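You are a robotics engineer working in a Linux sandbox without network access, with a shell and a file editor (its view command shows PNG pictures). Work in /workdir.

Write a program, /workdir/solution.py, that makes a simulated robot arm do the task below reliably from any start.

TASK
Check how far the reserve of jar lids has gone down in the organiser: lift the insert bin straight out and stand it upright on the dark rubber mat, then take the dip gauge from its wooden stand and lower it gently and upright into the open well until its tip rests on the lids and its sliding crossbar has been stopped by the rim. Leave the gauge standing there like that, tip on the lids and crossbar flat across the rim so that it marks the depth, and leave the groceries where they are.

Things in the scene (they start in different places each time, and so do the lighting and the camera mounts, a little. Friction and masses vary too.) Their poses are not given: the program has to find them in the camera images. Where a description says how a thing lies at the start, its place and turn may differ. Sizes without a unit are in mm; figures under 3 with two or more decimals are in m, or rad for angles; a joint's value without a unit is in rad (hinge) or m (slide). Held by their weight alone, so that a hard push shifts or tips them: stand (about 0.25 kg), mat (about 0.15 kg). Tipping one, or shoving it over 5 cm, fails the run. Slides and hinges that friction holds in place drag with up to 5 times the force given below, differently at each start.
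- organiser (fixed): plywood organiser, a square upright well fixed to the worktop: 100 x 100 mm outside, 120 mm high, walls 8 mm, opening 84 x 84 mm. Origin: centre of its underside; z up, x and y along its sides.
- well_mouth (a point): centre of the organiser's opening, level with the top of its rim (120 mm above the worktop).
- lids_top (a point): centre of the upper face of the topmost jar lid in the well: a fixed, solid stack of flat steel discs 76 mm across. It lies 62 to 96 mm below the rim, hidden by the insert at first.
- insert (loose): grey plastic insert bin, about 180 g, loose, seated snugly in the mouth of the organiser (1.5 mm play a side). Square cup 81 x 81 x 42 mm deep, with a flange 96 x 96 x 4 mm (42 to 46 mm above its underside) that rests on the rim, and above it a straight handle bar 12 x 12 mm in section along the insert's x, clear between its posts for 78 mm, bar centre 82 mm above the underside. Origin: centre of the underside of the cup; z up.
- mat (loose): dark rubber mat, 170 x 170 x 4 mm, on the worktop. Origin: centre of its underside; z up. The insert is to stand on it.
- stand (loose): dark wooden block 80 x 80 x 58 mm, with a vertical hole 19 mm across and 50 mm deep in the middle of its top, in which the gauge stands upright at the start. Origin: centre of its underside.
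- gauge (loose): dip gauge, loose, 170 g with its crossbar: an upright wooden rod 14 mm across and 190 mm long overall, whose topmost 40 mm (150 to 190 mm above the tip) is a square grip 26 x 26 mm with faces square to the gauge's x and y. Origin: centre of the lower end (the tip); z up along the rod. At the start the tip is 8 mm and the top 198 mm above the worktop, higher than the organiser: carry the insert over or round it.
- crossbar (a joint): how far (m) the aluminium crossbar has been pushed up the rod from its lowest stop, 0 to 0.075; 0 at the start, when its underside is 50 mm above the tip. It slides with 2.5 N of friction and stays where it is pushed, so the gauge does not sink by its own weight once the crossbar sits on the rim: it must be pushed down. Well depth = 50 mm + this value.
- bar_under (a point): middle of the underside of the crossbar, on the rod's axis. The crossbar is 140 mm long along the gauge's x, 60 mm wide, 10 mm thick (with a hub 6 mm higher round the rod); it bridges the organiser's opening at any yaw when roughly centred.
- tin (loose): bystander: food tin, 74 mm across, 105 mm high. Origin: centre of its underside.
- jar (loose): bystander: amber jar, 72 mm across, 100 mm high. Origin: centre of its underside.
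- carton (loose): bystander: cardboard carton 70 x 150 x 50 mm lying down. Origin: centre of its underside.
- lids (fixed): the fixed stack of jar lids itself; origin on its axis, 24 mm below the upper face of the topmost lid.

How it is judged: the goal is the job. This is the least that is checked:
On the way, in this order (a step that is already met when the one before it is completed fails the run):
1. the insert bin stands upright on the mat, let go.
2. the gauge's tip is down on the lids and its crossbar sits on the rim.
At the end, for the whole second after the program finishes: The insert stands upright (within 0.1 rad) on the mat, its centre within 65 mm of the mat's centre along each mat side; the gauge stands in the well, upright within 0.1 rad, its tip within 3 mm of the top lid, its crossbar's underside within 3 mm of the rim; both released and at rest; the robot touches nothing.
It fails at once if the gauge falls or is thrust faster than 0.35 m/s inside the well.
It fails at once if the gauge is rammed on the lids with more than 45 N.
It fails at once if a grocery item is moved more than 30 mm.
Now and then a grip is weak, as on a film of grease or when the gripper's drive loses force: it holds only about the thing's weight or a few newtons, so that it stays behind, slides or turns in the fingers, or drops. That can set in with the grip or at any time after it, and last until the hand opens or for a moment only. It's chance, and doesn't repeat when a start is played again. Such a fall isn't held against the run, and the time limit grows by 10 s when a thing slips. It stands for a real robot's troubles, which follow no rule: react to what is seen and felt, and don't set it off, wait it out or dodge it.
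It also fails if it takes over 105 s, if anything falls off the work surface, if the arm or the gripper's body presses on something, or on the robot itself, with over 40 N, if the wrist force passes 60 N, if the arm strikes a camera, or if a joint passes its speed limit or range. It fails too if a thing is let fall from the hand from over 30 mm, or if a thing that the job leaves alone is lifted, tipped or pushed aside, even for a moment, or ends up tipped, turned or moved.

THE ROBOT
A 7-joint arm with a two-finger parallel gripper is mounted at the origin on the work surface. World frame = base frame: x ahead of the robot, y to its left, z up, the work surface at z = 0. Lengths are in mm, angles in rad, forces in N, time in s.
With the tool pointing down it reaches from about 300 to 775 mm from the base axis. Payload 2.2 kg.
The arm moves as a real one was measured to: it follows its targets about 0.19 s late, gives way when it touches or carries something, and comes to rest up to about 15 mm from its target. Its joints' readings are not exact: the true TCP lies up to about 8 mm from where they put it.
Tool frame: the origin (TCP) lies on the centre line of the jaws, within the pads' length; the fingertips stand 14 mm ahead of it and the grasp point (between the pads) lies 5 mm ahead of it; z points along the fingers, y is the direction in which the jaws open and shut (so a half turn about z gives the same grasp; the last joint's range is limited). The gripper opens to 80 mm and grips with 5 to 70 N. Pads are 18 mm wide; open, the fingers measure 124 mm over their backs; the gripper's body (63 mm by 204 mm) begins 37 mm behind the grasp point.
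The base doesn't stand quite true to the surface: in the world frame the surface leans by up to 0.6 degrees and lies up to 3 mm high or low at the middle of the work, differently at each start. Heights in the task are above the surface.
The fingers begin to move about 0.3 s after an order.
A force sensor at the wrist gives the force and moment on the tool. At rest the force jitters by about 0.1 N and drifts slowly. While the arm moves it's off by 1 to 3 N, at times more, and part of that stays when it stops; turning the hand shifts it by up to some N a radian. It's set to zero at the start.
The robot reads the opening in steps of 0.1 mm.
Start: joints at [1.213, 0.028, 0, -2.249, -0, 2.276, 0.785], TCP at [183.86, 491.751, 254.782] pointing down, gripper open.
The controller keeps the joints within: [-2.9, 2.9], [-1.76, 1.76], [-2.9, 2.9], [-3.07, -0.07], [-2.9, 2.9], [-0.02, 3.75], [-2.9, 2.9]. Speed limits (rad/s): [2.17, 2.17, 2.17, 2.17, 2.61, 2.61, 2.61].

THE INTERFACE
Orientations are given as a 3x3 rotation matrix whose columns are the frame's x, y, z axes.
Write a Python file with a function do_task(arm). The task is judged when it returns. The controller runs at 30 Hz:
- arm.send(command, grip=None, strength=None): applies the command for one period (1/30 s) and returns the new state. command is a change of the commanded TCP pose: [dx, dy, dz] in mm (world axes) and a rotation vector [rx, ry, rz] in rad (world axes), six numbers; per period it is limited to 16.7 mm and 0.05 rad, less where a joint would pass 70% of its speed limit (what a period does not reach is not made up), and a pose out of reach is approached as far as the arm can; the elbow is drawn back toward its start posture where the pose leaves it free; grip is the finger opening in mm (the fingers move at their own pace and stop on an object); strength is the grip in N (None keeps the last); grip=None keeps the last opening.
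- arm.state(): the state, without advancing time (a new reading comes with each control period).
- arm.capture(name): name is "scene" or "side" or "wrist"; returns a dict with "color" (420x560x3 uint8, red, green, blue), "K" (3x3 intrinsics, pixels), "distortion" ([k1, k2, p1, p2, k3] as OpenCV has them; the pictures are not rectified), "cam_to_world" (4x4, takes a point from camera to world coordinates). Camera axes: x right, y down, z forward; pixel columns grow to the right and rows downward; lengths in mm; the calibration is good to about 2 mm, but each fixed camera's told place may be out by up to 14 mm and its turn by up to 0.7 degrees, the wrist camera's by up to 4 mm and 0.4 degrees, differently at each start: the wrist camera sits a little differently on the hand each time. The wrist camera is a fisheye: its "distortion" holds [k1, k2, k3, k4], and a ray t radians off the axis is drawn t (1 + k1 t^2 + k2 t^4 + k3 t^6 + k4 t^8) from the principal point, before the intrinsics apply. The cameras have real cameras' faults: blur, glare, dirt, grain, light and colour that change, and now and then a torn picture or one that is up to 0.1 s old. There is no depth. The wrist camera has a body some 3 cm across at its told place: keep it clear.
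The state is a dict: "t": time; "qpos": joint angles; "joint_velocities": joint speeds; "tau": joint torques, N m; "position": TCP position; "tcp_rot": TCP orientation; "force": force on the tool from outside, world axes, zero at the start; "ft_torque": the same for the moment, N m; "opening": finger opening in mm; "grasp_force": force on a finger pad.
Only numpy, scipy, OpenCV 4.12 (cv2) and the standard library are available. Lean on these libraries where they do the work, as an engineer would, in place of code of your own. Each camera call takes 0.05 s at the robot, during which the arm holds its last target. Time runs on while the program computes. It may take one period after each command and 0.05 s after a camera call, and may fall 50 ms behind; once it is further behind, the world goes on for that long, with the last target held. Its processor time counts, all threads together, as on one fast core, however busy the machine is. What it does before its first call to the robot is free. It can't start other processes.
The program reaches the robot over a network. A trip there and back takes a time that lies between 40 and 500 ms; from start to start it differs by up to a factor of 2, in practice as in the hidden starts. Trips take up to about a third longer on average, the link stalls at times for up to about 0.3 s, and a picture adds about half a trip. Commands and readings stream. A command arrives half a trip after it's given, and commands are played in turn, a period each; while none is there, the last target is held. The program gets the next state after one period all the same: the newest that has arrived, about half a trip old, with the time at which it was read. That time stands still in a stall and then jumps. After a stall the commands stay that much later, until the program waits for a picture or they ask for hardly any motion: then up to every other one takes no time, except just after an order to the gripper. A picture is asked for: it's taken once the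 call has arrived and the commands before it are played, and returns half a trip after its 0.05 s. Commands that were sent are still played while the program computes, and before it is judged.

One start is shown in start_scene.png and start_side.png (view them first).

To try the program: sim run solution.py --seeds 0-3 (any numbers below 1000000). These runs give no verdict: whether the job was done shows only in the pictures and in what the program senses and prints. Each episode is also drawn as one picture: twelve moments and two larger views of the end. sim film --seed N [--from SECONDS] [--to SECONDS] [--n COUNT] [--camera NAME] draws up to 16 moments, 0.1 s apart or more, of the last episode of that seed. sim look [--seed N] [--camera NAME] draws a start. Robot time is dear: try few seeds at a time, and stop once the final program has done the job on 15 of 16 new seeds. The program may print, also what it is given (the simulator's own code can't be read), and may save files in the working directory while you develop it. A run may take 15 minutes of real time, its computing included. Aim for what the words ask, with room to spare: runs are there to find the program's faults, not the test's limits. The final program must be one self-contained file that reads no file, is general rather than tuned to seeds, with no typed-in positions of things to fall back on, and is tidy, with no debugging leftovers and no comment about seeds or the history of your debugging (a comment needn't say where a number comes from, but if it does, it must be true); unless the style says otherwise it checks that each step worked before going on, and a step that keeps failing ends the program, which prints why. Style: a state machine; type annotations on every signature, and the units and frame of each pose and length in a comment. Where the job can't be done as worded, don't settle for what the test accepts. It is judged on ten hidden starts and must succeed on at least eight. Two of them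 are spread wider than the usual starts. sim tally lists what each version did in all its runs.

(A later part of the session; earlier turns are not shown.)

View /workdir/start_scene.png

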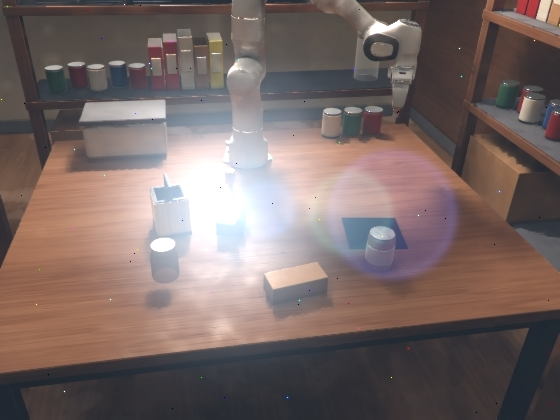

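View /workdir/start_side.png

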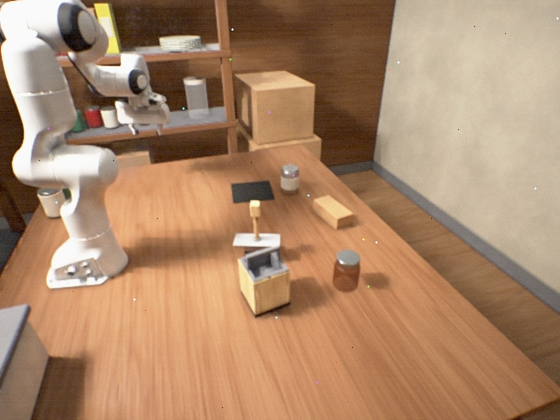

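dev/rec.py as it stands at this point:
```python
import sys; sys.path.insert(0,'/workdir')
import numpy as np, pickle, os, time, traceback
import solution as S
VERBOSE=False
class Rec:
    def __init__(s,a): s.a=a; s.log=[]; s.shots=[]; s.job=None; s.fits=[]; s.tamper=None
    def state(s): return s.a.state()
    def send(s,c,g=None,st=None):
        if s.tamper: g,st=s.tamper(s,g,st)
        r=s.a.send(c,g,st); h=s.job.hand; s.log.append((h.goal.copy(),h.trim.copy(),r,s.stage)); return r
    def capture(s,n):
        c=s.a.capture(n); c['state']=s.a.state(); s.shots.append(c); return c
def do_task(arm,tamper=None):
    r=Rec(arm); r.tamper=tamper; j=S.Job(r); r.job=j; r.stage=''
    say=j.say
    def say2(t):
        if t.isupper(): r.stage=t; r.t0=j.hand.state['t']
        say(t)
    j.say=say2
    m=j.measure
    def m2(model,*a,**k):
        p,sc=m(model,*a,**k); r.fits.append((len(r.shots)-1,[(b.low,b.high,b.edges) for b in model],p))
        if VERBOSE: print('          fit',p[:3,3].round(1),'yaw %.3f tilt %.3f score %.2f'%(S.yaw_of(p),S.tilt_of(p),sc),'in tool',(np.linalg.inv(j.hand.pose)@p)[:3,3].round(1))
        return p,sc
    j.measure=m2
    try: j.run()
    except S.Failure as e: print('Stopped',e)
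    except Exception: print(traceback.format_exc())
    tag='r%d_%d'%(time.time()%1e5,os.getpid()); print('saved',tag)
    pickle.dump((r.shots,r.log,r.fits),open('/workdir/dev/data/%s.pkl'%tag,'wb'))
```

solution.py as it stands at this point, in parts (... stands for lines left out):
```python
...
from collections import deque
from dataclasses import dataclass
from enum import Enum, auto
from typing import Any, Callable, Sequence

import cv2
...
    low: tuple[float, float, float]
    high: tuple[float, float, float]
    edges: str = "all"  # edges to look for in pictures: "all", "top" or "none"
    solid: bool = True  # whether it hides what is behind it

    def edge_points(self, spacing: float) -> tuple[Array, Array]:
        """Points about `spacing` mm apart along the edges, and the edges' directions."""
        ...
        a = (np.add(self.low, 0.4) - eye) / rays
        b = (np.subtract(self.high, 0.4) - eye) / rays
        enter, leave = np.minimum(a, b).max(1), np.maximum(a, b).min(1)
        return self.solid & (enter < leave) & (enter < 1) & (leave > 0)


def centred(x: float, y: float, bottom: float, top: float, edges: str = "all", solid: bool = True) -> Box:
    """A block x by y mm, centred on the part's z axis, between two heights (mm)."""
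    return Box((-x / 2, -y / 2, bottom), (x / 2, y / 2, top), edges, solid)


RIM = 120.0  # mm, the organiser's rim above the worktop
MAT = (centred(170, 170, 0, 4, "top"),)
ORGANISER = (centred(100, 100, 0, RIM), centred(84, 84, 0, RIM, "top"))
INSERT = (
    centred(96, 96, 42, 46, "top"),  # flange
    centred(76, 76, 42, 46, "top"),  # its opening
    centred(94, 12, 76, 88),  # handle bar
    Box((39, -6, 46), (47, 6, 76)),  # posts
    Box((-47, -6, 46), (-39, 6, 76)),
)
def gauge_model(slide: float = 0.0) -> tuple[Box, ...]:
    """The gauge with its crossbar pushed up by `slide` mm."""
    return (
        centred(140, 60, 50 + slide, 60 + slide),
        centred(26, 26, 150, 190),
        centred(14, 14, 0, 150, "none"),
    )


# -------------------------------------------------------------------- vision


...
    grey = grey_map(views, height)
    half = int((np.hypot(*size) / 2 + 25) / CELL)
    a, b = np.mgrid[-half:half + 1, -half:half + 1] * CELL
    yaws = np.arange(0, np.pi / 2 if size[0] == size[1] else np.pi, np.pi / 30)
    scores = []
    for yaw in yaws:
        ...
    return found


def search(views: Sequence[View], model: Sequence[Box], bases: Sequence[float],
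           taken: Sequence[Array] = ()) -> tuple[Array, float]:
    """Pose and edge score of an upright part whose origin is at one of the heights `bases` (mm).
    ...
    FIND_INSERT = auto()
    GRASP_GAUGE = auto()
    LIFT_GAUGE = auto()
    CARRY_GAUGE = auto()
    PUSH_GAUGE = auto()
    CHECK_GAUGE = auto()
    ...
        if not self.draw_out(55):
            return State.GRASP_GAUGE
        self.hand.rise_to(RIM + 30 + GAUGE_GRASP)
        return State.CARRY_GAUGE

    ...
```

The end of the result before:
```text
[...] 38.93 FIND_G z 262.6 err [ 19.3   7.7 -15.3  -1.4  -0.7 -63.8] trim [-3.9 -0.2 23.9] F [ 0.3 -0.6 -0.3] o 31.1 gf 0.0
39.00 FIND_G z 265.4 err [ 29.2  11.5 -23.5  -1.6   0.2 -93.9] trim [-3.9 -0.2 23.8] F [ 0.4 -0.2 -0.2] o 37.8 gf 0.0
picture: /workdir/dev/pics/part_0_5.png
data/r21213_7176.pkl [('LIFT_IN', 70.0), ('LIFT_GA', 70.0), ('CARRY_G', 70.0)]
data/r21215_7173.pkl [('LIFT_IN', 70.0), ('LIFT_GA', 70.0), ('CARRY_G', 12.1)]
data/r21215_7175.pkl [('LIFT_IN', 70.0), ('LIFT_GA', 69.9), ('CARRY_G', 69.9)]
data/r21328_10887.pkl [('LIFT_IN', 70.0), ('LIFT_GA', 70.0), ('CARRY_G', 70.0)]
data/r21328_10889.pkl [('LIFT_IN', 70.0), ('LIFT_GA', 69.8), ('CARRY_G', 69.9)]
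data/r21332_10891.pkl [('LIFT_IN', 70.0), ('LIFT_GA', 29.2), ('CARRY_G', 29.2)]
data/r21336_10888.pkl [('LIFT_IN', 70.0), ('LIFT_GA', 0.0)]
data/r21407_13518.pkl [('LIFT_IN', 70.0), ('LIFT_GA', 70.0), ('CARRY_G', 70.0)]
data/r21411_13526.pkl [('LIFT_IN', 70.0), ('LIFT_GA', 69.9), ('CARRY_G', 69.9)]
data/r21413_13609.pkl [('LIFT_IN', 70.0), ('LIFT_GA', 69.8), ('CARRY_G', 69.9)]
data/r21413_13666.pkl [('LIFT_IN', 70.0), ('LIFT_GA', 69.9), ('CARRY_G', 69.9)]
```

```bash
cd /workdir/dev; cat > gf.py <<'EOF'
import pickle,glob,numpy as np,sys
for f in sorted(glob.glob('data/r*.pkl'),key=__import__('os').path.getmtime)[-int(sys.argv[1]):]:
    sh,log,fits=pickle.load(open(f,'rb')); out=[];last=0
    for i,l in enumerate(log[:-8]):
        g=l[2]['grasp_force']
        if abs(g-last)>max(3,.3*last) : out.append('%s@%.1f:%.0f'%(l[3][:2],l[2]['t'],g)); last=g
    print(f[5:-4],' '.join(out))
EOF
python3 gf.py 20
```

View /workdir/dev/pics/part_0_5.png

```text
r21213_7176 GR@14.2:70 PL@23.2:40 PL@23.5:0 GR@35.5:70 PU@49.4:40 PU@49.7:9 PU@49.7:0
r21215_7175 GR@15.5:70 PL@26.3:40 PL@26.6:0 GR@37.1:4 GR@37.2:70 PU@51.5:40 PU@51.8:0
r21215_7173 GR@14.0:70 PL@23.9:40 PL@24.2:16 PL@24.2:0 GR@35.2:70 CA@40.8:30 CA@40.8:14 CA@40.9:70 PU@49.9:40 PU@50.2:0
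r21328_10887 GR@16.5:70 PL@27.1:40 PL@27.4:0 GR@39.2:70 PU@51.2:40 PU@51.5:0
r21328_10889 GR@14.9:70 PL@24.2:40 PL@24.4:1 GR@37.5:70 PU@51.0:40 PU@51.3:0
r21332_10891 GR@15.4:8 GR@15.5:70 PL@24.1:40 PL@24.4:1 GR@34.9:70 LI@35.0:34 PU@46.1:70 PU@48.8:40 PU@49.1:0
r21336_10888 GR@15.5:70 PL@23.9:40 PL@24.2:0 GR@36.4:70 LI@36.6:22 LI@36.6:7 LI@36.7:4 LI@38.0:0
r21407_13518 GR@14.8:7 GR@14.9:70 PL@24.5:40 PL@24.8:17 PL@24.9:0 GR@35.6:70 PU@47.8:40 PU@48.1:0
r21411_13526 GR@15.5:70 PL@24.8:40 PL@25.1:0 GR@37.9:70 PU@50.7:40 PU@51.0:0
r21413_13666 GR@15.5:70 PL@25.3:40 PL@25.6:0 GR@38.0:70 PU@49.9:40 PU@50.2:0
r21413_13609 GR@14.8:8 GR@14.9:70 PL@25.6:40 PL@25.9:17 PL@25.9:0 GR@36.3:70 PU@50.1:40 PU@50.4:13 PU@50.4:0
```

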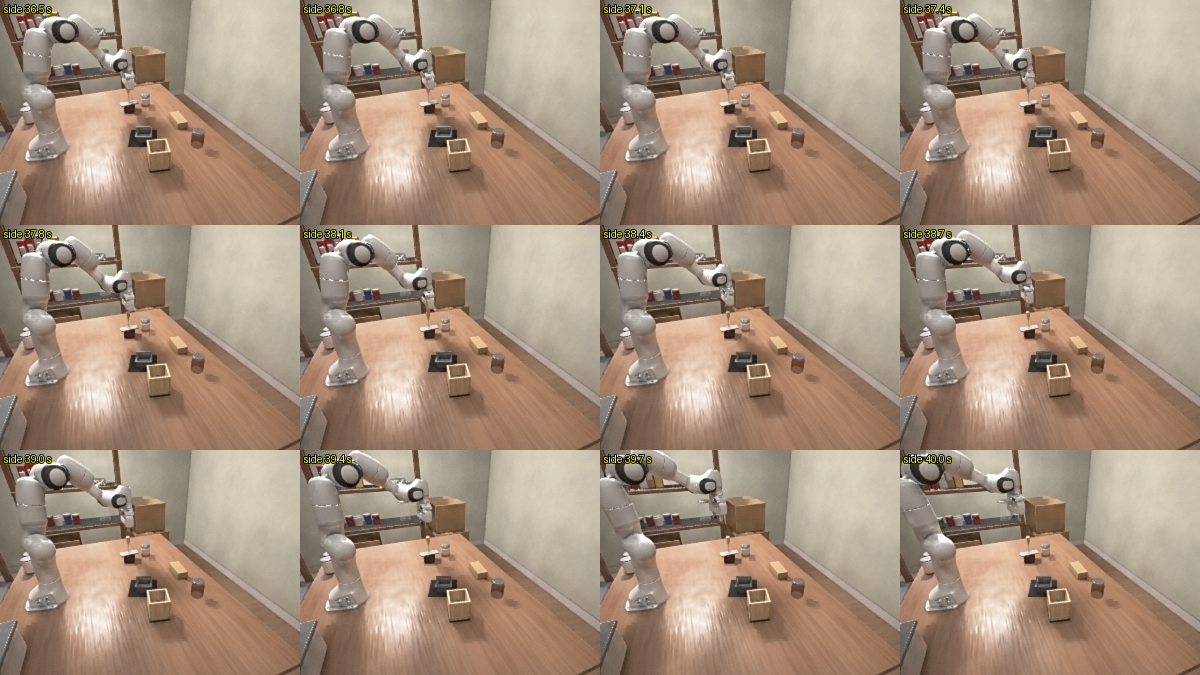

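```bash
cd /workdir/dev; python3 - <<'EOF'
s=open('vision_part.py').read()
s=s.replace("from typing import Any, Callable, Sequence","from typing import Any, Sequence")
s=s.replace(', edges: str = "all", solid: bool = True) -> Box',', edges: str = "all") -> Box').replace("top), edges, solid)","top), edges)")
s=s.replace("    solid: bool = True  # whether it hides what is behind it\n","").replace("self.solid & ","")
s=s.replace('ORGANISER = (centred(100, 100, 0, RIM), centred(84, 84, 0, RIM, "top"))\n','')
s=s.replace("centred(76, 76,","centred(77, 77,").replace("centred(94, 12","centred(90, 12").replace("(47, 6, 76)","(45, 6, 76)").replace("(-47, -6","(-45, -6")
s=s.replace('''        centred(140, 60, 50 + slide, 60 + slide),
        centred(26, 26, 150, 190),
        centred(14, 14, 0, 150, "none"),
    )
''','''        centred(140, 60, 50 + slide, 60 + slide),  # crossbar
        centred(26, 26, 150, 190),  # grip
        centred(14, 14, 0, 150, "none"),  # rod
    )


def fallen_gauge_poses(slide: float) -> list[Array]:
    """The poses in which the gauge can lie on the worktop near the origin: on an edge of its
    crossbar (`slide` mm up the rod) and on either its tip or its grip."""
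    poses = []
    for side, half_width in ((np.array([1.0, 0, 0]), 70), (np.array([0, 1.0, 0]), 30)):
        for radius, end, bar in ((7, 0, 50 + slide), (13, 190, 60 + slide)):
            outward = (end - bar) * side + (half_width - radius) * UP
            outward *= np.sign(end - bar) / np.linalg.norm(outward)
            pose = np.eye(4)
            pose[:3, :3] = Rotation.align_vectors(-UP, outward)[0].as_matrix()
            pose[2, 3] = outward @ (radius * side + end * UP)
            poses.append(pose)
    return poses
''')
s=s.replace("# -------------------------------------------------------------------- vision","# -------------------------------------------------------------------- vision")
open('vision_part.py','w').write(s)
r=open('rest_part.py').read()
r=r[:r.index("def search(")]
r=r.replace("yaws = np.arange(0, np.pi / 2 if size[0] == size[1] else np.pi, np.pi / 30)","yaws = np.arange(0, np.pi, np.pi / 30)")
r+='''def search(views: Sequence[View], model: Sequence[Box], rests: Sequence[Array],
           taken: Sequence[Array] = ()) -> tuple[Array, float]:
    """Pose and edge score of a part that lies as in one of the poses `rests`, but anywhere and at
    any heading.  The model's first box is the grey one.  Places of the `taken` poses are left out."""
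    fits = [(np.eye(4), 0.0)]
    for rest in rests:
        grey = apply(rest, model[0].edge_points(4.0)[0])
        size, centre = np.maximum(np.ptp(grey[:, :2], axis=0), 24), grey.mean(0)
        turns = np.arange(0, np.pi if tilt_of(rest) < 0.01 else 2 * np.pi, np.pi / 2 if np.ptp(size) < 20 else np.pi)
        for x, y, yaw in grey_rectangles(views, size, centre[2], 2 + len(taken)):
            if all(np.hypot(x - other[0, 3], y - other[1, 3]) > 90 for other in taken):
                guesses = [frame((x, y, 0), yaw + turn) @ frame((*-centre[:2], 0)) @ rest for turn in turns]
                fits += [fit(views, model, guess, (15, 15, 8), (0, 0, 0.2)) for guess in guesses]
    return best_of(fits)


def best_of(fits: Sequence[tuple[Array, float]]) -> tuple[Array, float]:
    """The (pose, score) with the highest score."""
    return max(fits, key=lambda found: found[1])


# -------------------------------------------------------------------- motion

PERIOD = 1 / 30  # s
FLIP = np.diag([1.0, -1.0, -1.0, 1.0])  # turns an upright frame into a tool frame that points down
OPEN = 80.0  # mm
ALL_AXES, NOT_HEIGHT, TURN_ONLY = (0, 1, 2, 3, 4, 5), (0, 1, 3, 4, 5), (3, 4, 5)  # parts of a place


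class Failure(Exception):
    """A step did not work and cannot be made good."""


class Mishap(Exception):
    """The held part has left the fingers, or the hand has run into something."""


class Hand:
    """The arm, steered by where its TCP should be.

    A "place" is (x, y, z, roll, pitch, yaw): the TCP in mm and the tool's turn in rad from
    pointing straight down, all in the world frame.
    """

    def __init__(self, arm: Any) -> None:
        self.arm = arm
        self.state = arm.state()
        self.goal = self.place_of(self.pose, 0.0)  # place where the TCP should be
        self.sent = self.goal.copy()  # place last commanded
        self.trim = np.zeros(6)  # added to the goal to cancel the arm's steady error
        self.goals = deque([self.goal.copy()], maxlen=22)  # goals the arm may still be following
        self.trims = deque([self.trim.copy()], maxlen=13)  # trims too recent to show in the readings
        self.readings = deque([self.state] * 12, maxlen=12)
        self.held_width: float | None = None  # mm, the opening while a part is held
        self.force_limit = 20.0  # N, more than this is a collision

    @staticmethod
    def place_of(tool: Array, near_yaw: float) -> Array:
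        """The place of a tool pose, with its yaw unwrapped towards `near_yaw` (rad)."""
        yaw, pitch, roll = Rotation.from_matrix((tool @ FLIP)[:3, :3]).as_euler("ZYX")
        return np.r_[tool[:3, 3], roll, pitch, nearest_turn(yaw, 2 * np.pi, near_yaw)]

    @property
    def pose(self) -> Array:
        """The tool's pose as the joints read it."""
        pose = np.eye(4)
        pose[:3, :3], pose[:3, 3] = self.state["tcp_rot"], self.state["position"]
        return pose

    @property
    def place(self) -> Array:
        """The tool's place as the joints read it."""
        return self.place_of(self.pose, self.goal[5])

    def recent(self, key: str, periods: int) -> Array:
        """The last few readings of one entry of the state."""
        return np.array([state[key] for state in self.readings][-periods:], float)

    def force(self, periods: int = 4) -> Array:
        """Force on the tool (N, world axes), averaged over the last few periods."""
        return self.recent("force", periods).mean(0)

    def is_still(self, within: float) -> bool:
        """Whether the TCP has stayed `within` mm for the last 0.4 s, by fresh readings."""
        fresh = np.ptp(self.recent("t", 12)) > 0.25
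        return bool(fresh and np.linalg.norm(np.ptp(self.recent("position", 12), axis=0)) < within)

    def step(self, trimmed: Sequence[int] = ALL_AXES, grip: float | None = None,
             strength: float | None = None) -> None:
        """Run one period.  Errors on the `trimmed` axes are integrated away while the goal is slow."""
        self.goals.append(self.goal.copy())
        low, high = np.min(self.goals, 0), np.max(self.goals, 0)
        if np.linalg.norm((high - low)[:3]) < 60 and (high - low)[3:].max() < 0.2:
            place, axes = self.place, list(trimmed)
            error = np.clip(place, low, high) - place - (self.trim - self.trims[0])
            self.trim[axes] += 5 * PERIOD * error[axes]
        self.trims.append(self.trim.copy())
        target = self.goal + self.trim
        turn = Rotation.from_euler("ZYX", target[:2:-1]) * Rotation.from_euler("ZYX", self.sent[:2:-1]).inv()
        self.state = self.arm.send(np.r_[target[:3] - self.sent[:3], turn.as_rotvec()], grip, strength)
        self.sent = target
        self.readings.append(self.state)
        if self.held_width is not None and self.state["opening"] < self.held_width - 6:
            self.held_width = None
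            raise Mishap("the part has left the fingers")
        if np.linalg.norm(self.force(2)) > self.force_limit:
            raise Mishap("the hand has met an obstacle")

    def move(self, place: Sequence[float], speed: float = 400.0, trimmed: Sequence[int] = ALL_AXES) -> None:
        """Send the goal smoothly to `place`, at no more than `speed` mm/s and 0.9 rad/s."""
        start, change = self.goal.copy(), np.asarray(place) - self.goal
        distance, angle = np.linalg.norm(change[:3]), np.abs(change[3:]).max()
        duration = max(np.pi / 2 * max(distance / speed, angle / 0.9), np.sqrt(distance / 200))
        for phase in np.linspace(0, np.pi, int(duration / PERIOD) + 4)[1:]:
            self.goal = start + change * (1 - np.cos(phase)) / 2
            self.step(trimmed)

    def move_to_height(self, height: float, speed: float, trimmed: Sequence[int] = ALL_AXES) -> None:
        """Send the goal straight up or down to `height` (mm), at no more than `speed` mm/s."""
        self.move(np.r_[self.goal[:2], height, self.goal[3:]], speed, trimmed)

    def rise_to(self, height: float, speed: float = 250.0) -> None:
        """Go straight up to TCP `height` (mm) if below it, and wait until nearly there."""
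        if self.goal[2] < height:
            self.move_to_height(height, speed)
        for _ in range(45):
            if self.place[2] > height - 15:
                break
            self.step()

    def lower_to_contact(self, floor: float) -> None:
        """Go slowly down until something bears on the hand or the TCP is at height `floor` (mm)."""
        zero = self.force()
        while self.force()[2] - zero[2] < 5 and self.place[2] > floor and self.goal[2] > floor - 30:
            self.goal[2] -= 25 * PERIOD
            self.step(NOT_HEIGHT)
        self.unload()

    def unload(self) -> None:
        """Take the downward push off the springy arm without lifting what it holds."""
        self.move_to_height(self.place[2] - 3, 100, ())

    def settle(self, patience: float, tolerance: float = np.inf) -> None:
        """Wait, at most `patience` s, for the TCP to rest within `tolerance` mm of the goal."""
        for count in range(int(patience / PERIOD)):
            self.step()
            if count > 8 and self.is_still(4) and np.linalg.norm((self.place - self.goal)[:3]) < tolerance:
                break

    def give_way(self, zero: Array) -> None:
        """Shift the goal, for one period, along the sideways force felt; `zero` (N) is no force."""
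        felt = (self.force() - zero)[:2]
        self.goal[:2] += 1.5 * PERIOD * (felt - np.clip(felt, -1.5, 1.5))

    def fingers(self, opening: float, strength: float) -> float:
        """Order an opening (mm) and a grip (N); return the opening at which the fingers stop."""
        self.held_width = None
        before = self.state["opening"]
        self.step((), opening, strength)
        for count in range(75):
            self.step(())
            stopped = np.ptp(self.recent("t", 5)) > 0.08 and np.ptp(self.recent("opening", 5)) < 0.25
            if stopped and (abs(self.state["opening"] - before) > 2 or count > 30):
                break
        return float(self.state["opening"])

    def look(self) -> View:
        """A wrist-camera picture."""
        shot = self.arm.capture("wrist")
        self.state = self.arm.state()
        return View(shot, self.pose, self.state["opening"])


# ------------------------------------------------------------------- the job

CRUISE = 255.0  # mm, TCP height at which the empty hand clears everything
LOOKOUT = 340.0  # mm, TCP height for searching
SURVEY = ((440, 250, LOOKOUT, 0, 0, 0.3), (480, 0, LOOKOUT, 0, 0, 0), (440, -250, LOOKOUT, 0, 0, -0.3))  # places
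INSERT_SEATED = RIM - 42  # mm, height of the insert's underside in the organiser
GAUGE_STOWED = 8.0  # mm, height of the gauge's tip in the stand
INSERT_GRASP = 83.0  # mm, TCP above the insert's underside
GAUGE_GRASP = 170.0  # mm, TCP above the gauge's tip
TEST_LIFT = 32.0  # mm, leaves either part still guided by its seat
FIRM, WEAK = 70.0, 20.0  # N, the grip ordered, and a pad force too low to carry with
SURE_FIT, LEAST_FIT, LEAST_FAR_FIT = 0.27, 0.17, 0.06  # edge scores: two for close views, one for searches
MAX_VISITS = 4  # tries of any one state


class State(Enum):
    SURVEY = auto()
    GRASP_INSERT = auto()
    LIFT_INSERT = auto()
    PLACE_INSERT = auto()
    CHECK_INSERT = auto()
    FIND_INSERT = auto()
    GRASP_GAUGE = auto()
    LIFT_GAUGE = auto()
    CARRY_GAUGE = auto()
    PUSH_GAUGE = auto()
    CHECK_GAUGE = auto()
    FIND_GAUGE = auto()
    RIGHT_GAUGE = auto()
    DONE = auto()


AFTER_MISHAP = {  # in any other state a mishap ends the program
    State.GRASP_INSERT: State.FIND_INSERT,
    State.LIFT_INSERT: State.GRASP_INSERT,
    State.PLACE_INSERT: State.FIND_INSERT,
    State.GRASP_GAUGE: State.FIND_GAUGE,
    State.LIFT_GAUGE: State.GRASP_GAUGE,
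    State.CARRY_GAUGE: State.FIND_GAUGE,
    State.PUSH_GAUGE: State.FIND_GAUGE,
    State.RIGHT_GAUGE: State.FIND_GAUGE,
}


def easy_yaw(heading: float, period: float, position: Array) -> float:
    """Of the hand yaws heading + k * period (rad), the easiest on the wrist at `position` (mm)."""
    return nearest_turn(heading, period, np.arctan2(position[1], position[0]) + 0.2)


def apart(a: Array, b: Array) -> float:
    """Level distance (mm) between two poses."""
    return float(np.linalg.norm(a[:2, 3] - b[:2, 3]))


class Job:
    """The state machine: each state's method does its step, checks it and returns the next state."""

    def __init__(self, arm: Any) -> None:
        self.hand = Hand(arm)
        self.mat = self.well = self.insert = self.gauge = np.eye(4)  # poses, set by the survey
        self.in_hand = np.eye(4)  # pose of the held part in the tool frame
        self.slide = 0.0  # mm, how far the crossbar has been pushed up the rod
        self.on_lids = False  # whether the gauge has been felt to stop on the lids
        self.free_force = np.zeros(3)  # N, world axes, what the wrist read just before the grasp
        self.visits = dict.fromkeys(State, 0)

    def run(self) -> None:
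        state = State.SURVEY
        while state is not State.DONE:
            self.visits[state] += 1
            if self.visits[state] > MAX_VISITS:
                raise Failure(f"{state.name} keeps failing")
            self.say(state.name)
            try:
                state = getattr(self, state.name.lower())()
            except Mishap as mishap:
                self.say(str(mishap))
                self.back_off()
                if self.hand.held_width is not None or state not in AFTER_MISHAP:
                    raise Failure(f"{mishap} in {state.name}") from mishap
                state = AFTER_MISHAP[state]

    def say(self, text: str) -> None:
        print(f"{self.hand.state['t']:5.1f} s  {text}")

    def back_off(self) -> None:
        """Stop pushing on where a mishap happened, and open the hand if it is empty."""
        hand = self.hand
        hand.force_limit, held, hand.held_width = np.inf, hand.held_width, None
        hand.move(np.r_[hand.place[:2], hand.place[2] + 15, hand.goal[3:]], trimmed=())
        if held is None:
            hand.fingers(OPEN, FIRM)
        hand.force_limit, hand.held_width = 20.0, held

    # Seeing

    def views_from(self, places: Sequence[Sequence[float]]) -> list[View]:
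        """A picture from each of the places, beginning at the nearer end."""
        ends = [np.linalg.norm(np.subtract(places[k][:2], self.hand.goal[:2])) for k in (0, -1)]
        views = []
        for place in places if ends[0] < ends[1] else places[::-1]:
            self.hand.move(place)
            self.hand.settle(0.7)
            views.append(self.hand.look())
        return views

    def look_around(self, state: State) -> list[View]:
        """Pictures for a search: from round about the hand, or of the whole worktop every other try."""
        hand = self.hand
        hand.rise_to(CRUISE + 40)
        if self.visits[state] % 2 == 0:
            return self.views_from(SURVEY)
        bearing, radius = np.arctan2(hand.goal[1], hand.goal[0]), np.clip(np.hypot(*hand.goal[:2]), 430, 600)
        spots = apply(frame((0, 0, 0), bearing), np.array([(-90, 130, 0), (20, 0, 0), (-90, -130, 0)]) + (radius, 0, 0))
        return self.views_from([(x, y, LOOKOUT, 0, 0, bearing) for x, y, _ in spots])

    def measure(self, model: Sequence[Box], guesses: Sequence[Array], shift: float, tilt: float = 0.03,
                others: Sequence[Array] = ()) -> tuple[Array, float]:
        """Fit a part in a new picture, up to `shift` mm and `tilt` rad from a guessed pose.  A doubtful
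        fit is tried again in another picture, with more tilt and from the `others` too."""
        best = (guesses[0], 0.0)
        for starts, lean in ((guesses, tilt), ([*guesses, *others], 0.2)):
            view = self.hand.look()
            best = best_of([best] + [fit([view], model, start, (shift, shift, min(shift, 14)), (lean, lean, 0.15))
                                     for start in starts])
            if best[1] > SURE_FIT:
                break
        return best

    def measure_in_hand(self, model: Sequence[Box]) -> float:
        """Update the held part's pose in the hand from a picture, allowing for its having slid or
        swung between the pads.  Returns how far (mm) its origin has sunk."""
        tool = self.hand.pose
        before = tool @ self.in_hand
        others = [moved(before, np.r_[0, 0, -sunk, swing * tool[:3, 1]], tool[:3, 3])
                  for sunk in (0, 20) for swing in np.linspace(-1.5, 1.5, 11)]
        pose, score = self.measure(model, [before], 12, 0.15, others)
        if score < LEAST_FIT:
            return 0.0
        self.in_hand = np.linalg.inv(self.hand.pose) @ pose
        return float(before[2, 3] - pose[2, 3])

    # Handling

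    def hover_over(self, pose: Array, grasp: float) -> None:
        """Take the open hand to above the point `grasp` mm up a part's axis, in line with the part."""
        hand, point = self.hand, apply(pose, grasp * UP)
        hand.rise_to(CRUISE - 25)
        hand.step(grip=OPEN)
        hand.move([*point[:2], max(CRUISE, point[2] + 70), 0, 0, easy_yaw(yaw_of(pose), np.pi, point)])
        hand.settle(1.0)

    def approach(self, model: Sequence[Box], pose: Array, grasp: float) -> Array | None:
        """Bring the open fingers round an upright part, the TCP `grasp` mm above its origin.
        Returns the part's pose, or None if it isn't there."""
        hand = self.hand
        self.hover_over(pose, grasp)
        pose, score = self.measure(model, [pose, pose @ frame((0, 0, 0), np.pi / 2)], 25)
        if score < LEAST_FIT:
            return None
        if abs(nearest_turn(yaw_of(pose), np.pi, hand.goal[5]) - hand.goal[5]) > 0.4:
            self.hover_over(pose, grasp)
        hand.move([*apply(pose, grasp * UP) + 45 * UP, 0, 0, nearest_turn(yaw_of(pose), np.pi, hand.goal[5])], 200)
        hand.settle(0.8)
        pose, score = self.measure(model, [pose], 12)
        if score < LEAST_FIT:
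            return None
        hand.step(grip=55)
        hand.move([*apply(pose, grasp * UP), 0, 0, nearest_turn(yaw_of(pose), np.pi, hand.goal[5])], 70)
        hand.settle(2.0, 2.5)
        return pose

    def close_on(self, pose: Array, width: float, strength: float = FIRM) -> bool:
        """Grip the part at `pose`, `width` mm thick, and ease off any sideways load on it."""
        hand = self.hand
        self.free_force = hand.force(8)
        self.in_hand = np.linalg.inv(hand.pose) @ pose
        opening = hand.fingers(0, strength)
        if abs(opening - width) > 4:
            self.say(f"the fingers stopped at {opening:.1f} mm, not at {width:.0f} mm")
            hand.fingers(55, FIRM)
            return False
        hand.held_width = opening
        for _ in range(45):
            if np.abs(hand.force() - self.free_force)[:2].max() < 3:
                break
            hand.give_way(self.free_force)
            hand.step(())
        return True

    def let_go(self) -> None:
        self.hand.fingers(self.hand.state["opening"] + 30, FIRM)

    def test_lift(self, model: Sequence[Box]) -> bool:
        """Lift the held part a little, letting its seat guide it, and see that it has come along
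        in a firm grip.  If not, or if it sticks, put it back and let go."""
        hand = self.hand
        seat, speed, trouble = hand.goal[2], 0.0, ""  # mm, mm/s
        while not trouble and hand.place[2] < seat + TEST_LIFT - 8:
            speed = min(speed + 5, 50)
            hand.goal[2] = min(hand.goal[2] + speed * PERIOD, seat + TEST_LIFT)
            hand.give_way(self.free_force)
            hand.step(TURN_ONLY if hand.goal[2] < seat + TEST_LIFT else (2, *TURN_ONLY))
            if np.linalg.norm(hand.force() - self.free_force) > 14:
                trouble = "the part sticks in its seat"
            elif hand.recent("grasp_force", 4).max() < WEAK:
                trouble = "the grip is weak"
        if not trouble:
            hand.settle(0.3)
            if self.measure_in_hand(model) > 7 or hand.state["grasp_force"] < WEAK:
                trouble = "the part is sliding in the fingers"
        if trouble:
            self.say(trouble)
            hand.move_to_height(seat, 50, TURN_ONLY)
            hand.settle(0.5)
            self.let_go()
        return not trouble

    def place_for(self, pose: Array) -> Array:
        """The hand's place that puts the held part at `pose`."""
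        return Hand.place_of(pose @ np.linalg.inv(self.in_hand), self.hand.goal[5])

    # The states

    def survey(self) -> State:
        """Find the mat, the insert in its organiser and the gauge in its stand."""
        views = self.views_from(SURVEY)
        self.mat, mat_score = search(views, MAT, [np.eye(4)])
        self.insert, insert_score = search(views, INSERT, [frame(INSERT_SEATED * UP)], [self.mat])
        self.gauge, gauge_score = search(views, gauge_model(), [frame(GAUGE_STOWED * UP)], [self.mat, self.insert])
        return State.GRASP_INSERT if min(mat_score, insert_score, gauge_score) > LEAST_FAR_FIT else State.SURVEY

    def grasp_insert(self) -> State:
        """Grip the insert's handle.  The insert as first seen also shows where the well is."""
        pose = self.approach(INSERT, self.insert, INSERT_GRASP)
        if pose is None:
            return State.FIND_INSERT
        self.insert = pose
        if self.visits[State.LIFT_INSERT] == 0:
            self.well = frame(apply(pose, 42 * UP) - RIM * UP, yaw_of(pose))
        return State.LIFT_INSERT if self.close_on(pose, 12) else State.GRASP_INSERT

    def lift_insert(self) -> State:
        """Draw the insert straight out, high enough to pass the gauge if that is in the way."""
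        if not self.test_lift(INSERT):
            return State.GRASP_INSERT
        way = np.linspace(self.hand.goal[:2], self.mat[:2, 3])
        over_gauge = np.linalg.norm(way - self.gauge[:2, 3], axis=1).min() < 135
        self.hand.rise_to((GAUGE_STOWED + 190 if over_gauge else RIM) + 40 + INSERT_GRASP, 150)
        return State.PLACE_INSERT

    def place_insert(self) -> State:
        """Carry the insert to the middle of the mat, lower it until the mat is felt, and let go."""
        hand, middle = self.hand, self.mat[:3, 3]
        hand.move([*middle[:2], hand.goal[2], 0, 0, easy_yaw(yaw_of(self.mat), np.pi / 2, middle)], 330)
        hand.settle(0.3)
        down = self.well[2, 3] + 4 + self.in_hand[2, 3]  # mm, TCP height with the insert on the mat
        hand.move_to_height(down + 25, 220)
        hand.settle(0.5)
        hand.lower_to_contact(down - 22)
        self.insert = hand.pose @ self.in_hand
        self.let_go()
        return State.CHECK_INSERT

    def check_insert(self) -> State:
        """See that the insert stands upright, well inside the mat."""
        hand = self.hand
        hand.rise_to(CRUISE - 25)
        hand.settle(0.5)
        pose, score = self.measure(INSERT, [self.insert], 20, 0.15)
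        if score < LEAST_FIT or tilt_of(pose) > 0.13:
            return State.FIND_INSERT
        self.insert = pose
        mat, mat_score = fit([hand.look()], MAT, self.mat, (25, 25, 14), (0, 0, 0.1))
        if mat_score > LEAST_FIT:
            self.mat = mat
        offset = apply(np.linalg.inv(self.mat), pose[:3, 3])  # mm, mat frame
        self.say(f"the insert stands {offset[0]:.0f}, {offset[1]:.0f} mm from the middle of the mat")
        return State.GRASP_GAUGE if np.abs(offset[:2]).max() < 35 else State.GRASP_INSERT

    def find_insert(self) -> State:
        """Search for the insert, upright on the worktop, on the mat, or in or on the organiser."""
        below = self.hand.pose @ self.in_hand
        views = self.look_around(State.FIND_INSERT)
        pose, score = best_of([
            search(views, INSERT, [frame(height * UP) for height in (2, INSERT_SEATED, RIM)], [self.gauge]),
            fit(views, INSERT, frame((*below[:2, 3], 4), yaw_of(below)), (30, 30, 8), (0, 0, 0.2)),
        ])
        if score < LEAST_FAR_FIT:
            return State.FIND_INSERT
        self.insert = pose
        return State.GRASP_INSERT

    def grasp_gauge(self) -> State:
        """Grip the standing gauge; one that already stands well in the organiser only needs pushing."""
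        pose = self.approach(gauge_model(self.slide), self.gauge, GAUGE_GRASP)
        if pose is None:
            return State.FIND_GAUGE
        self.gauge, self.on_lids = pose, False
        if not self.close_on(pose, 26):
            return State.GRASP_GAUGE
        return State.PUSH_GAUGE if apart(pose, self.well) < 15 and tilt_of(pose) < 0.08 else State.LIFT_GAUGE

    def lift_gauge(self) -> State:
        """Draw the gauge straight out, until its tip is well above the organiser."""
        if not self.test_lift(gauge_model(self.slide)):
            return State.GRASP_GAUGE
        self.hand.rise_to(RIM + 38 + GAUGE_GRASP, 150)
        return State.CARRY_GAUGE

    def carry_gauge(self) -> State:
        """Lower the gauge upright into the middle of the well, its crossbar square to the rim,
        until the crossbar is just above the rim."""
        hand, middle = self.hand, self.well[:3, 3]
        hand.move([*middle[:2], *hand.goal[2:5], easy_yaw(yaw_of(self.well), np.pi / 2, middle)], 330)
        hand.settle(0.7)
        self.measure_in_hand(gauge_model(self.slide))
        held = hand.pose @ self.in_hand
        heading = nearest_turn(yaw_of(self.well), np.pi / 2, yaw_of(held))
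        if apart(held, self.well) > 18:
            hand.move(self.place_for(frame(middle + (RIM + 25) * UP, heading)), 150)
            hand.settle(0.7)
        hand.move(self.place_for(frame(middle + (RIM - 50 - self.slide + 14) * UP, heading)), 110)
        hand.settle(0.7, 4)
        return State.PUSH_GAUGE

    def push_gauge(self) -> State:
        """Push the rod down through the crossbar until it stands still under clearly more force
        than the crossbar's friction can give, then let go."""
        hand = self.hand
        zero, push = hand.force(8), 0.0  # N
        hand.force_limit = 36.0
        while push < 19 or not hand.is_still(1.5):
            if hand.goal[2] < self.well[2, 3] + GAUGE_GRASP - 70:
                raise Failure("the gauge did not stop on the lids")
            hand.goal[2] -= np.interp(push, (13, 19, 25), (22, 8, 0)) * PERIOD
            hand.step(NOT_HEIGHT)
            push = hand.force()[2] - zero[2]
        self.gauge, self.on_lids = hand.pose @ self.in_hand, True
        hand.unload()
        self.let_go()
        hand.force_limit = 20.0
        hand.rise_to(hand.goal[2] + 70, 150)
        return State.CHECK_GAUGE

    def check_gauge(self) -> State:
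        """Read the gauge in the well and see that it stands upright with its crossbar on the rim."""
        self.hand.settle(0.6)
        rim = self.well[2, 3] + RIM  # mm, world height
        slides = np.arange(0, 52, 3.0)
        for _ in range(2):
            view = self.hand.look()
            fits = [fit([view], gauge_model(slide), frame((*self.gauge[:2, 3], rim - 50 - slide), yaw_of(self.gauge)),
                        (20, 20, 12), (0.15, 0.15, 0.15)) for slide in slides]
            best = int(np.argmax([score for _, score in fits]))
            pose, score = fits[best]
            if score > SURE_FIT:
                break
        if score < LEAST_FIT:
            return State.FIND_GAUGE
        self.gauge, self.slide = pose, float(slides[best])
        gap = apply(pose, (50 + self.slide) * UP)[2] - rim
        self.say(f"the gauge reads {50 + self.slide:.0f} mm, {apart(pose, self.well):.0f} mm off centre, "
                 f"tilt {tilt_of(pose):.2f} rad, crossbar {gap:.0f} mm above the rim")
        standing = tilt_of(pose) < 0.09 and abs(gap) < 10 and apart(pose, self.well) < 25
        return State.DONE if standing and self.on_lids and self.slide > 4 else State.GRASP_GAUGE

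    def find_gauge(self) -> State:
        """Search for the gauge: in its stand, on the organiser, or fallen over on the worktop."""
        rests = [frame(GAUGE_STOWED * UP), frame((RIM - 50 - self.slide) * UP), *fallen_gauge_poses(self.slide)]
        pose, score = search(self.look_around(State.FIND_GAUGE), gauge_model(self.slide), rests, [self.mat])
        if score < LEAST_FAR_FIT:
            return State.FIND_GAUGE
        self.gauge = pose
        if tilt_of(pose) > 0.3:
            return State.RIGHT_GAUGE
        if apart(pose, self.well) > 60:
            return State.GRASP_GAUGE
        self.hover_over(pose, GAUGE_GRASP)
        return State.CHECK_GAUGE

    def right_gauge(self) -> State:
        """Pick the fallen gauge up by its grip so lightly that it swings down between the pads,
        then grip it firmly and turn the hand to take out what lean is left."""
        hand, model, pose = self.hand, gauge_model(self.slide), self.gauge
        for clearance in (CRUISE, 80.0, 0.0):  # mm above the grasp, at most as high as CRUISE
            point = apply(pose, GAUGE_GRASP * UP) + 4 * UP
            to_tip = np.arctan2(-pose[1, 2], -pose[0, 2])
            yaw = easy_yaw(to_tip, np.pi, point) if clearance == CRUISE else nearest_turn(to_tip, np.pi, hand.goal[5])
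            hand.move([*point[:2], min(point[2] + clearance, CRUISE), 0, 0, yaw], max(1.5 * clearance, 60))
            hand.settle(1.2, 3)
            if clearance:
                pose, score = self.measure(model, [pose], 25, 0.1)
                if score < LEAST_FIT:
                    return State.FIND_GAUGE
        if not self.close_on(pose, 26, 5):
            return State.FIND_GAUGE
        hand.move([*(point[:2] + pose[:2, 3]) / 2, RIM + 38 + GAUGE_GRASP, *hand.goal[3:]], 150)
        hand.settle(0.8)
        hand.step(strength=FIRM)
        self.in_hand = np.linalg.inv(hand.pose) @ moved(
            hand.pose @ self.in_hand, np.r_[0, 0, 0, Rotation.align_vectors(UP, pose[:3, 2])[0].as_rotvec()], hand.place[:3])
        self.measure_in_hand(model)
        held = hand.pose @ self.in_hand
        upright = moved(held, np.r_[0, 0, 0, Rotation.align_vectors(UP, held[:3, 2])[0].as_rotvec()], hand.place[:3])
        hand.move(self.place_for(upright))
        return State.CARRY_GAUGE


def do_task(arm: Any) -> None:
    try:
        Job(arm).run()
    except (Failure, Mishap) as failure:
        print(f"Stopped: {failure}")
'''
open('../solution.py','w').write(open('head_part.py').read()+s+r)
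EOF
cat > drop_g.py <<'EOF'
import sys; sys.path.insert(0,'/workdir/dev')
import rec, numpy as np
rec.VERBOSE=True
def do_task(arm):
    st={'n':0}
    def tamper(r,g,s):
        h=r.job.hand
        if r.stage=='CARRY_GAUGE' and st['n']<9:
            d=np.linalg.norm(h.goal[:2]-r.job.gauge[:2,3]); e=np.linalg.norm(h.goal[:2]-r.job.well[:2,3])
            if d>e*.9 or st['n']:
                st['n']+=1
                return (34 if st['n']<9 else 0),s
        return g,s
    rec.do_task(arm,tamper)
EOF
cd ..; python3 -c "
import solution as S,numpy as np
for p in S.fallen_gauge_poses(0): print(S.tilt_of(p),[S.apply(p,b.edge_points(2)[0])[:,2].min().round(1) for b in S.gauge_model()[:2]],p[2,3])"; sim run dev/drop_g.py --seeds 11-13
```

```text
0.6708574666007673 [np.float64(-0.0), np.float64(113.8)] 4.351605016948067
1.984013545143423 [np.float64(0.0), np.float64(0.0)] 88.20182685837294
1.1396575860761144 [np.float64(0.0), np.float64(57.2)] 6.359433168750023
1.7008277031365882 [np.float64(-0.0), np.float64(-0.0)] 37.5266500218864
seed 11: stopped at 105.01 s: out of time (105.01 s, 10.28 s of it while the program computed)
  peaks (forces smoothed over 0.04 s; joint_speed as a share of its limit): {'wrist_N': 28.09, 'joint_speed': 0.54}
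  printed:
      0.0 s  SURVEY
      7.1 s  GRASP_INSERT
              fit [465.7 -15.2  78.1] yaw 2.689 tilt 0.039 score 0.35 in tool [ -1.3  -4.1 179.5]
              fit [465.5 -13.   78.1] yaw 2.686 tilt 0.024 score 0.37 in tool [  2.3  -0.8 126.7]
     16.1 s  LIFT_INSERT
              fit [465.3 -13.3 107.2] yaw 2.687 tilt 0.019 score 0.35 in tool [ 0.8  2.1 85.6]
     19.5 s  PLACE_INSERT
     26.4 s  CHECK_INSERT
              fit [ 572.3 -343.8    7.2] yaw 2.861 tilt 0.038 score 0.37 in tool [ -0.6   5.7 224.5]
     28.8 s  the insert stands -5, -16 mm from the middle of the mat
     28.8 s  GRASP_GAUGE
              fit [369.8 431.3   3.4] yaw 0.305 tilt 0.039 score 0.39 in tool [  8.   -1.3 251.5]
              fit [369.4 431.7   3.1] yaw 0.309 tilt 0.045 score 0.40 in tool [  3.    2.2 214.5]
     38.7 s  LIFT_GAUGE
              fit [373.3 435.6  38.1] yaw 0.314 tilt 0.039 score 0.45 in tool [  6.6   3.1 169.4]
     42.9 s  CARRY_GAUGE
     44.9 s  the part has left the fingers
     47.2 s  FIND_GAUGE
     53.4 s  RIGHT_GAUGE
              fit [429.3 162.9  31.4] yaw -2.341 tilt 1.693 score 0.30 in tool [-173.    -2.5  224.5]
     62.0 s  the hand has met an obstacle
     63.8 s  FIND_GAUGE
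     72.5 s  RIGHT_GAUGE
              fit [783.8 332.7  -9.7] yaw -1.793 tilt 0.585 score 0.05 in tool [116.9  16.6 264.9]
     78.6 s  FIND_GAUGE
     86.2 s  RIGHT_GAUGE
              fit [ 568.8 -314.6   -0. ] yaw -0.267 tilt 0.915 score 0.17 in tool [-157.1    8.2  253.7]
              fit [ 570.1 -308.2    9.2] yaw -0.301 tilt 0.965 score 0.19 in tool [-128.5   -1.6  179. ]
     99.7 s  the fingers stopped at 0.5 mm, not at 26 mm
    101.0 s  FIND_GAUGE
seed 12: stopped at 105.01 s: out of time (105.01 s, 13.49 s of it while the program computed)
  peaks (forces smoothed over 0.04 s; joint_speed as a share of its limit): {'wrist_N': 30.09, 'joint_speed': 0.57}
  printed:
      0.0 s  SURVEY
      6.7 s  GRASP_INSERT
              fit [ 435.4 -209.8   86.2] yaw 2.828 tilt 0.020 score 0.36 in tool [ -9.4  -3.1 169.3]
              fit [ 435.3 -208.5   85.8] yaw 2.832 tilt 0.017 score 0.38 in tool [ 2.800e+00 -1.000e-01  1.306e+02]
     14.6 s  LIFT_INSERT
              fit [ 435.  -207.1  114.4] yaw 2.828 tilt 0.003 score 0.34 in tool [-1.1  0.5 86. ]
     18.5 s  PLACE_INSERT
     26.9 s  CHECK_INSERT
              fit [523.7 295.1  11.2] yaw -1.892 tilt 0.029 score 0.35 in tool [ -2.6   0.5 222. ]
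     29.1 s  the insert stands -0, 3 mm from the middle of the mat
     29.1 s  GRASP_GAUGE
              fit [528.5  43.1  13.4] yaw 0.825 tilt 0.021 score 0.43 in tool [ -6.3  -0.7 243.3]
              fit [528.7  44.   13.1] yaw 0.826 tilt 0.023 score 0.43 in tool [  4.7   6.4 220.1]
     35.5 s  LIFT_GAUGE
              fit [529.5  47.6  43.1] yaw 0.826 tilt 0.020 score 0.49 in tool [  1.2   1.9 170. ]
     39.1 s  CARRY_GAUGE
     41.0 s  the part has left the fingers
     43.0 s  FIND_GAUGE
     48.8 s  RIGHT_GAUGE
              fit [566.3  -9.3  41.5] yaw 1.991 tilt 1.696 score 0.35 in tool [168.9   8.3 214. ]
              fit [571.9  -8.8  37.3] yaw 1.999 tilt 1.785 score 0.35 in tool [175.1   2.7  67.3]
     59.6 s  the hand has met an obstacle
     61.3 s  FIND_GAUGE
     69.4 s  RIGHT_GAUGE
              fit [447.5 -73.6  17.2] yaw -1.113 tilt 1.676 score 0.28 in tool [-184.8    8.2  237.9]
              fit [447.3 -64.1  30. ] yaw -1.143 tilt 1.633 score 0.28 in tool [-165.5   -9.2   54.5]
              fit [427.2 -78.  185.4] yaw -1.130 tilt 0.727 score 0.43 in tool [-111.     4.6  136.1]
     89.5 s  CARRY_GAUGE
              fit [ 439.2 -216.9  139.5] yaw -1.850 tilt 0.025 score 0.40 in tool [-114.4    8.7  141.1]
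     93.2 s  PUSH_GAUGE
    100.0 s  CHECK_GAUGE
    102.6 s  the gauge reads 95 mm, 32 mm off centre, tilt 0.12 rad, crossbar 3 mm above the rim
    102.6 s  GRASP_GAUGE
seed 13: ran (91.63 s, 10.48 s of it while the program computed)
  peaks (forces smoothed over 0.04 s; joint_speed as a share of its limit): {'wrist_N': 15.92, 'joint_speed': 0.34}
  printed:
      0.0 s  SURVEY
      7.0 s  GRASP_INSERT
              fit [ 504.7 -217.6   85. ] yaw 2.913 tilt 0.020 score 0.37 in tool [ -7.1   0.2 170.4]
              fit [ 503.8 -215.8   84.1] yaw 2.917 tilt 0.011 score 0.37 in tool [ -2.   -0.5 130.3]
     15.0 s  LIFT_INSERT
              fit [ 503.7 -216.   106.4] yaw 2.923 tilt 0.006 score 0.38 in tool [-1.6  2.7 87.5]
     18.4 s  PLACE_INSERT
     26.9 s  CHECK_INSERT
              fit [503.2 321.5  11.7] yaw -1.987 tilt 0.029 score 0.36 in tool [ -0.8   5.9 216.7]
     29.7 s  the insert stands 4, 5 mm from the middle of the mat
     29.7 s  GRASP_GAUGE
              fit [487.9  45.   11.5] yaw 1.063 tilt 0.013 score 0.41 in tool [ -2.7   5.9 246.8]
              fit [488.   46.4  11.1] yaw 1.069 tilt 0.018 score 0.42 in tool [  4.1   5.  218.9]
     36.5 s  LIFT_GAUGE
              fit [490.   48.4  43.5] yaw 1.068 tilt 0.036 score 0.48 in tool [  3.1   2.8 168.1]
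     40.5 s  CARRY_GAUGE
     42.6 s  the part has left the fingers
     44.9 s  FIND_GAUGE
     51.0 s  GRASP_GAUGE
              fit [ 500.6 -113.3   18. ] yaw 0.075 tilt 0.034 score 0.19 in tool [  4.3   4.4 239.4]
              fit [ 502.  -113.1   17.1] yaw 0.081 tilt 0.031 score 0.19 in tool [ -4.2   0.9 216.4]
     61.8 s  the fingers stopped at 0.4 mm, not at 26 mm
     63.1 s  GRASP_GAUGE
              fit [ 498.1 -114.8   19.8] yaw 0.095 tilt 0.106 score 0.19 in tool [ -9.1   2.4 235.4]
              fit [ 500.5 -116.3   25.3] yaw 0.127 tilt 0.080 score 0.17 in tool [-12.    4.1 211.3]
     68.1 s  FIND_GAUGE
     75.3 s  GRASP_GAUGE
              fit [ 499.8 -103.5  -12.6] yaw 0.068 tilt 0.025 score 0.20 in tool [-11.2  -7.5 268.7]
              fit [ 494.3 -100.4  -20.6] yaw 0.078 tilt 0.107 score 0.24 in tool [-11.1  -7.4 222.9]
     88.9 s  the fingers stopped at 0.4 mm, not at 26 mm
    Stopped GRASP_GAUGE keeps failing
    saved r21804_21747
seed 11 drawn, picture: /workdir/pics/film_20_11.png
seed 12 drawn, picture: /workdir/pics/film_20_12.png
seed 13 drawn, picture: /workdir/pics/film_20_13.png
3 run
```

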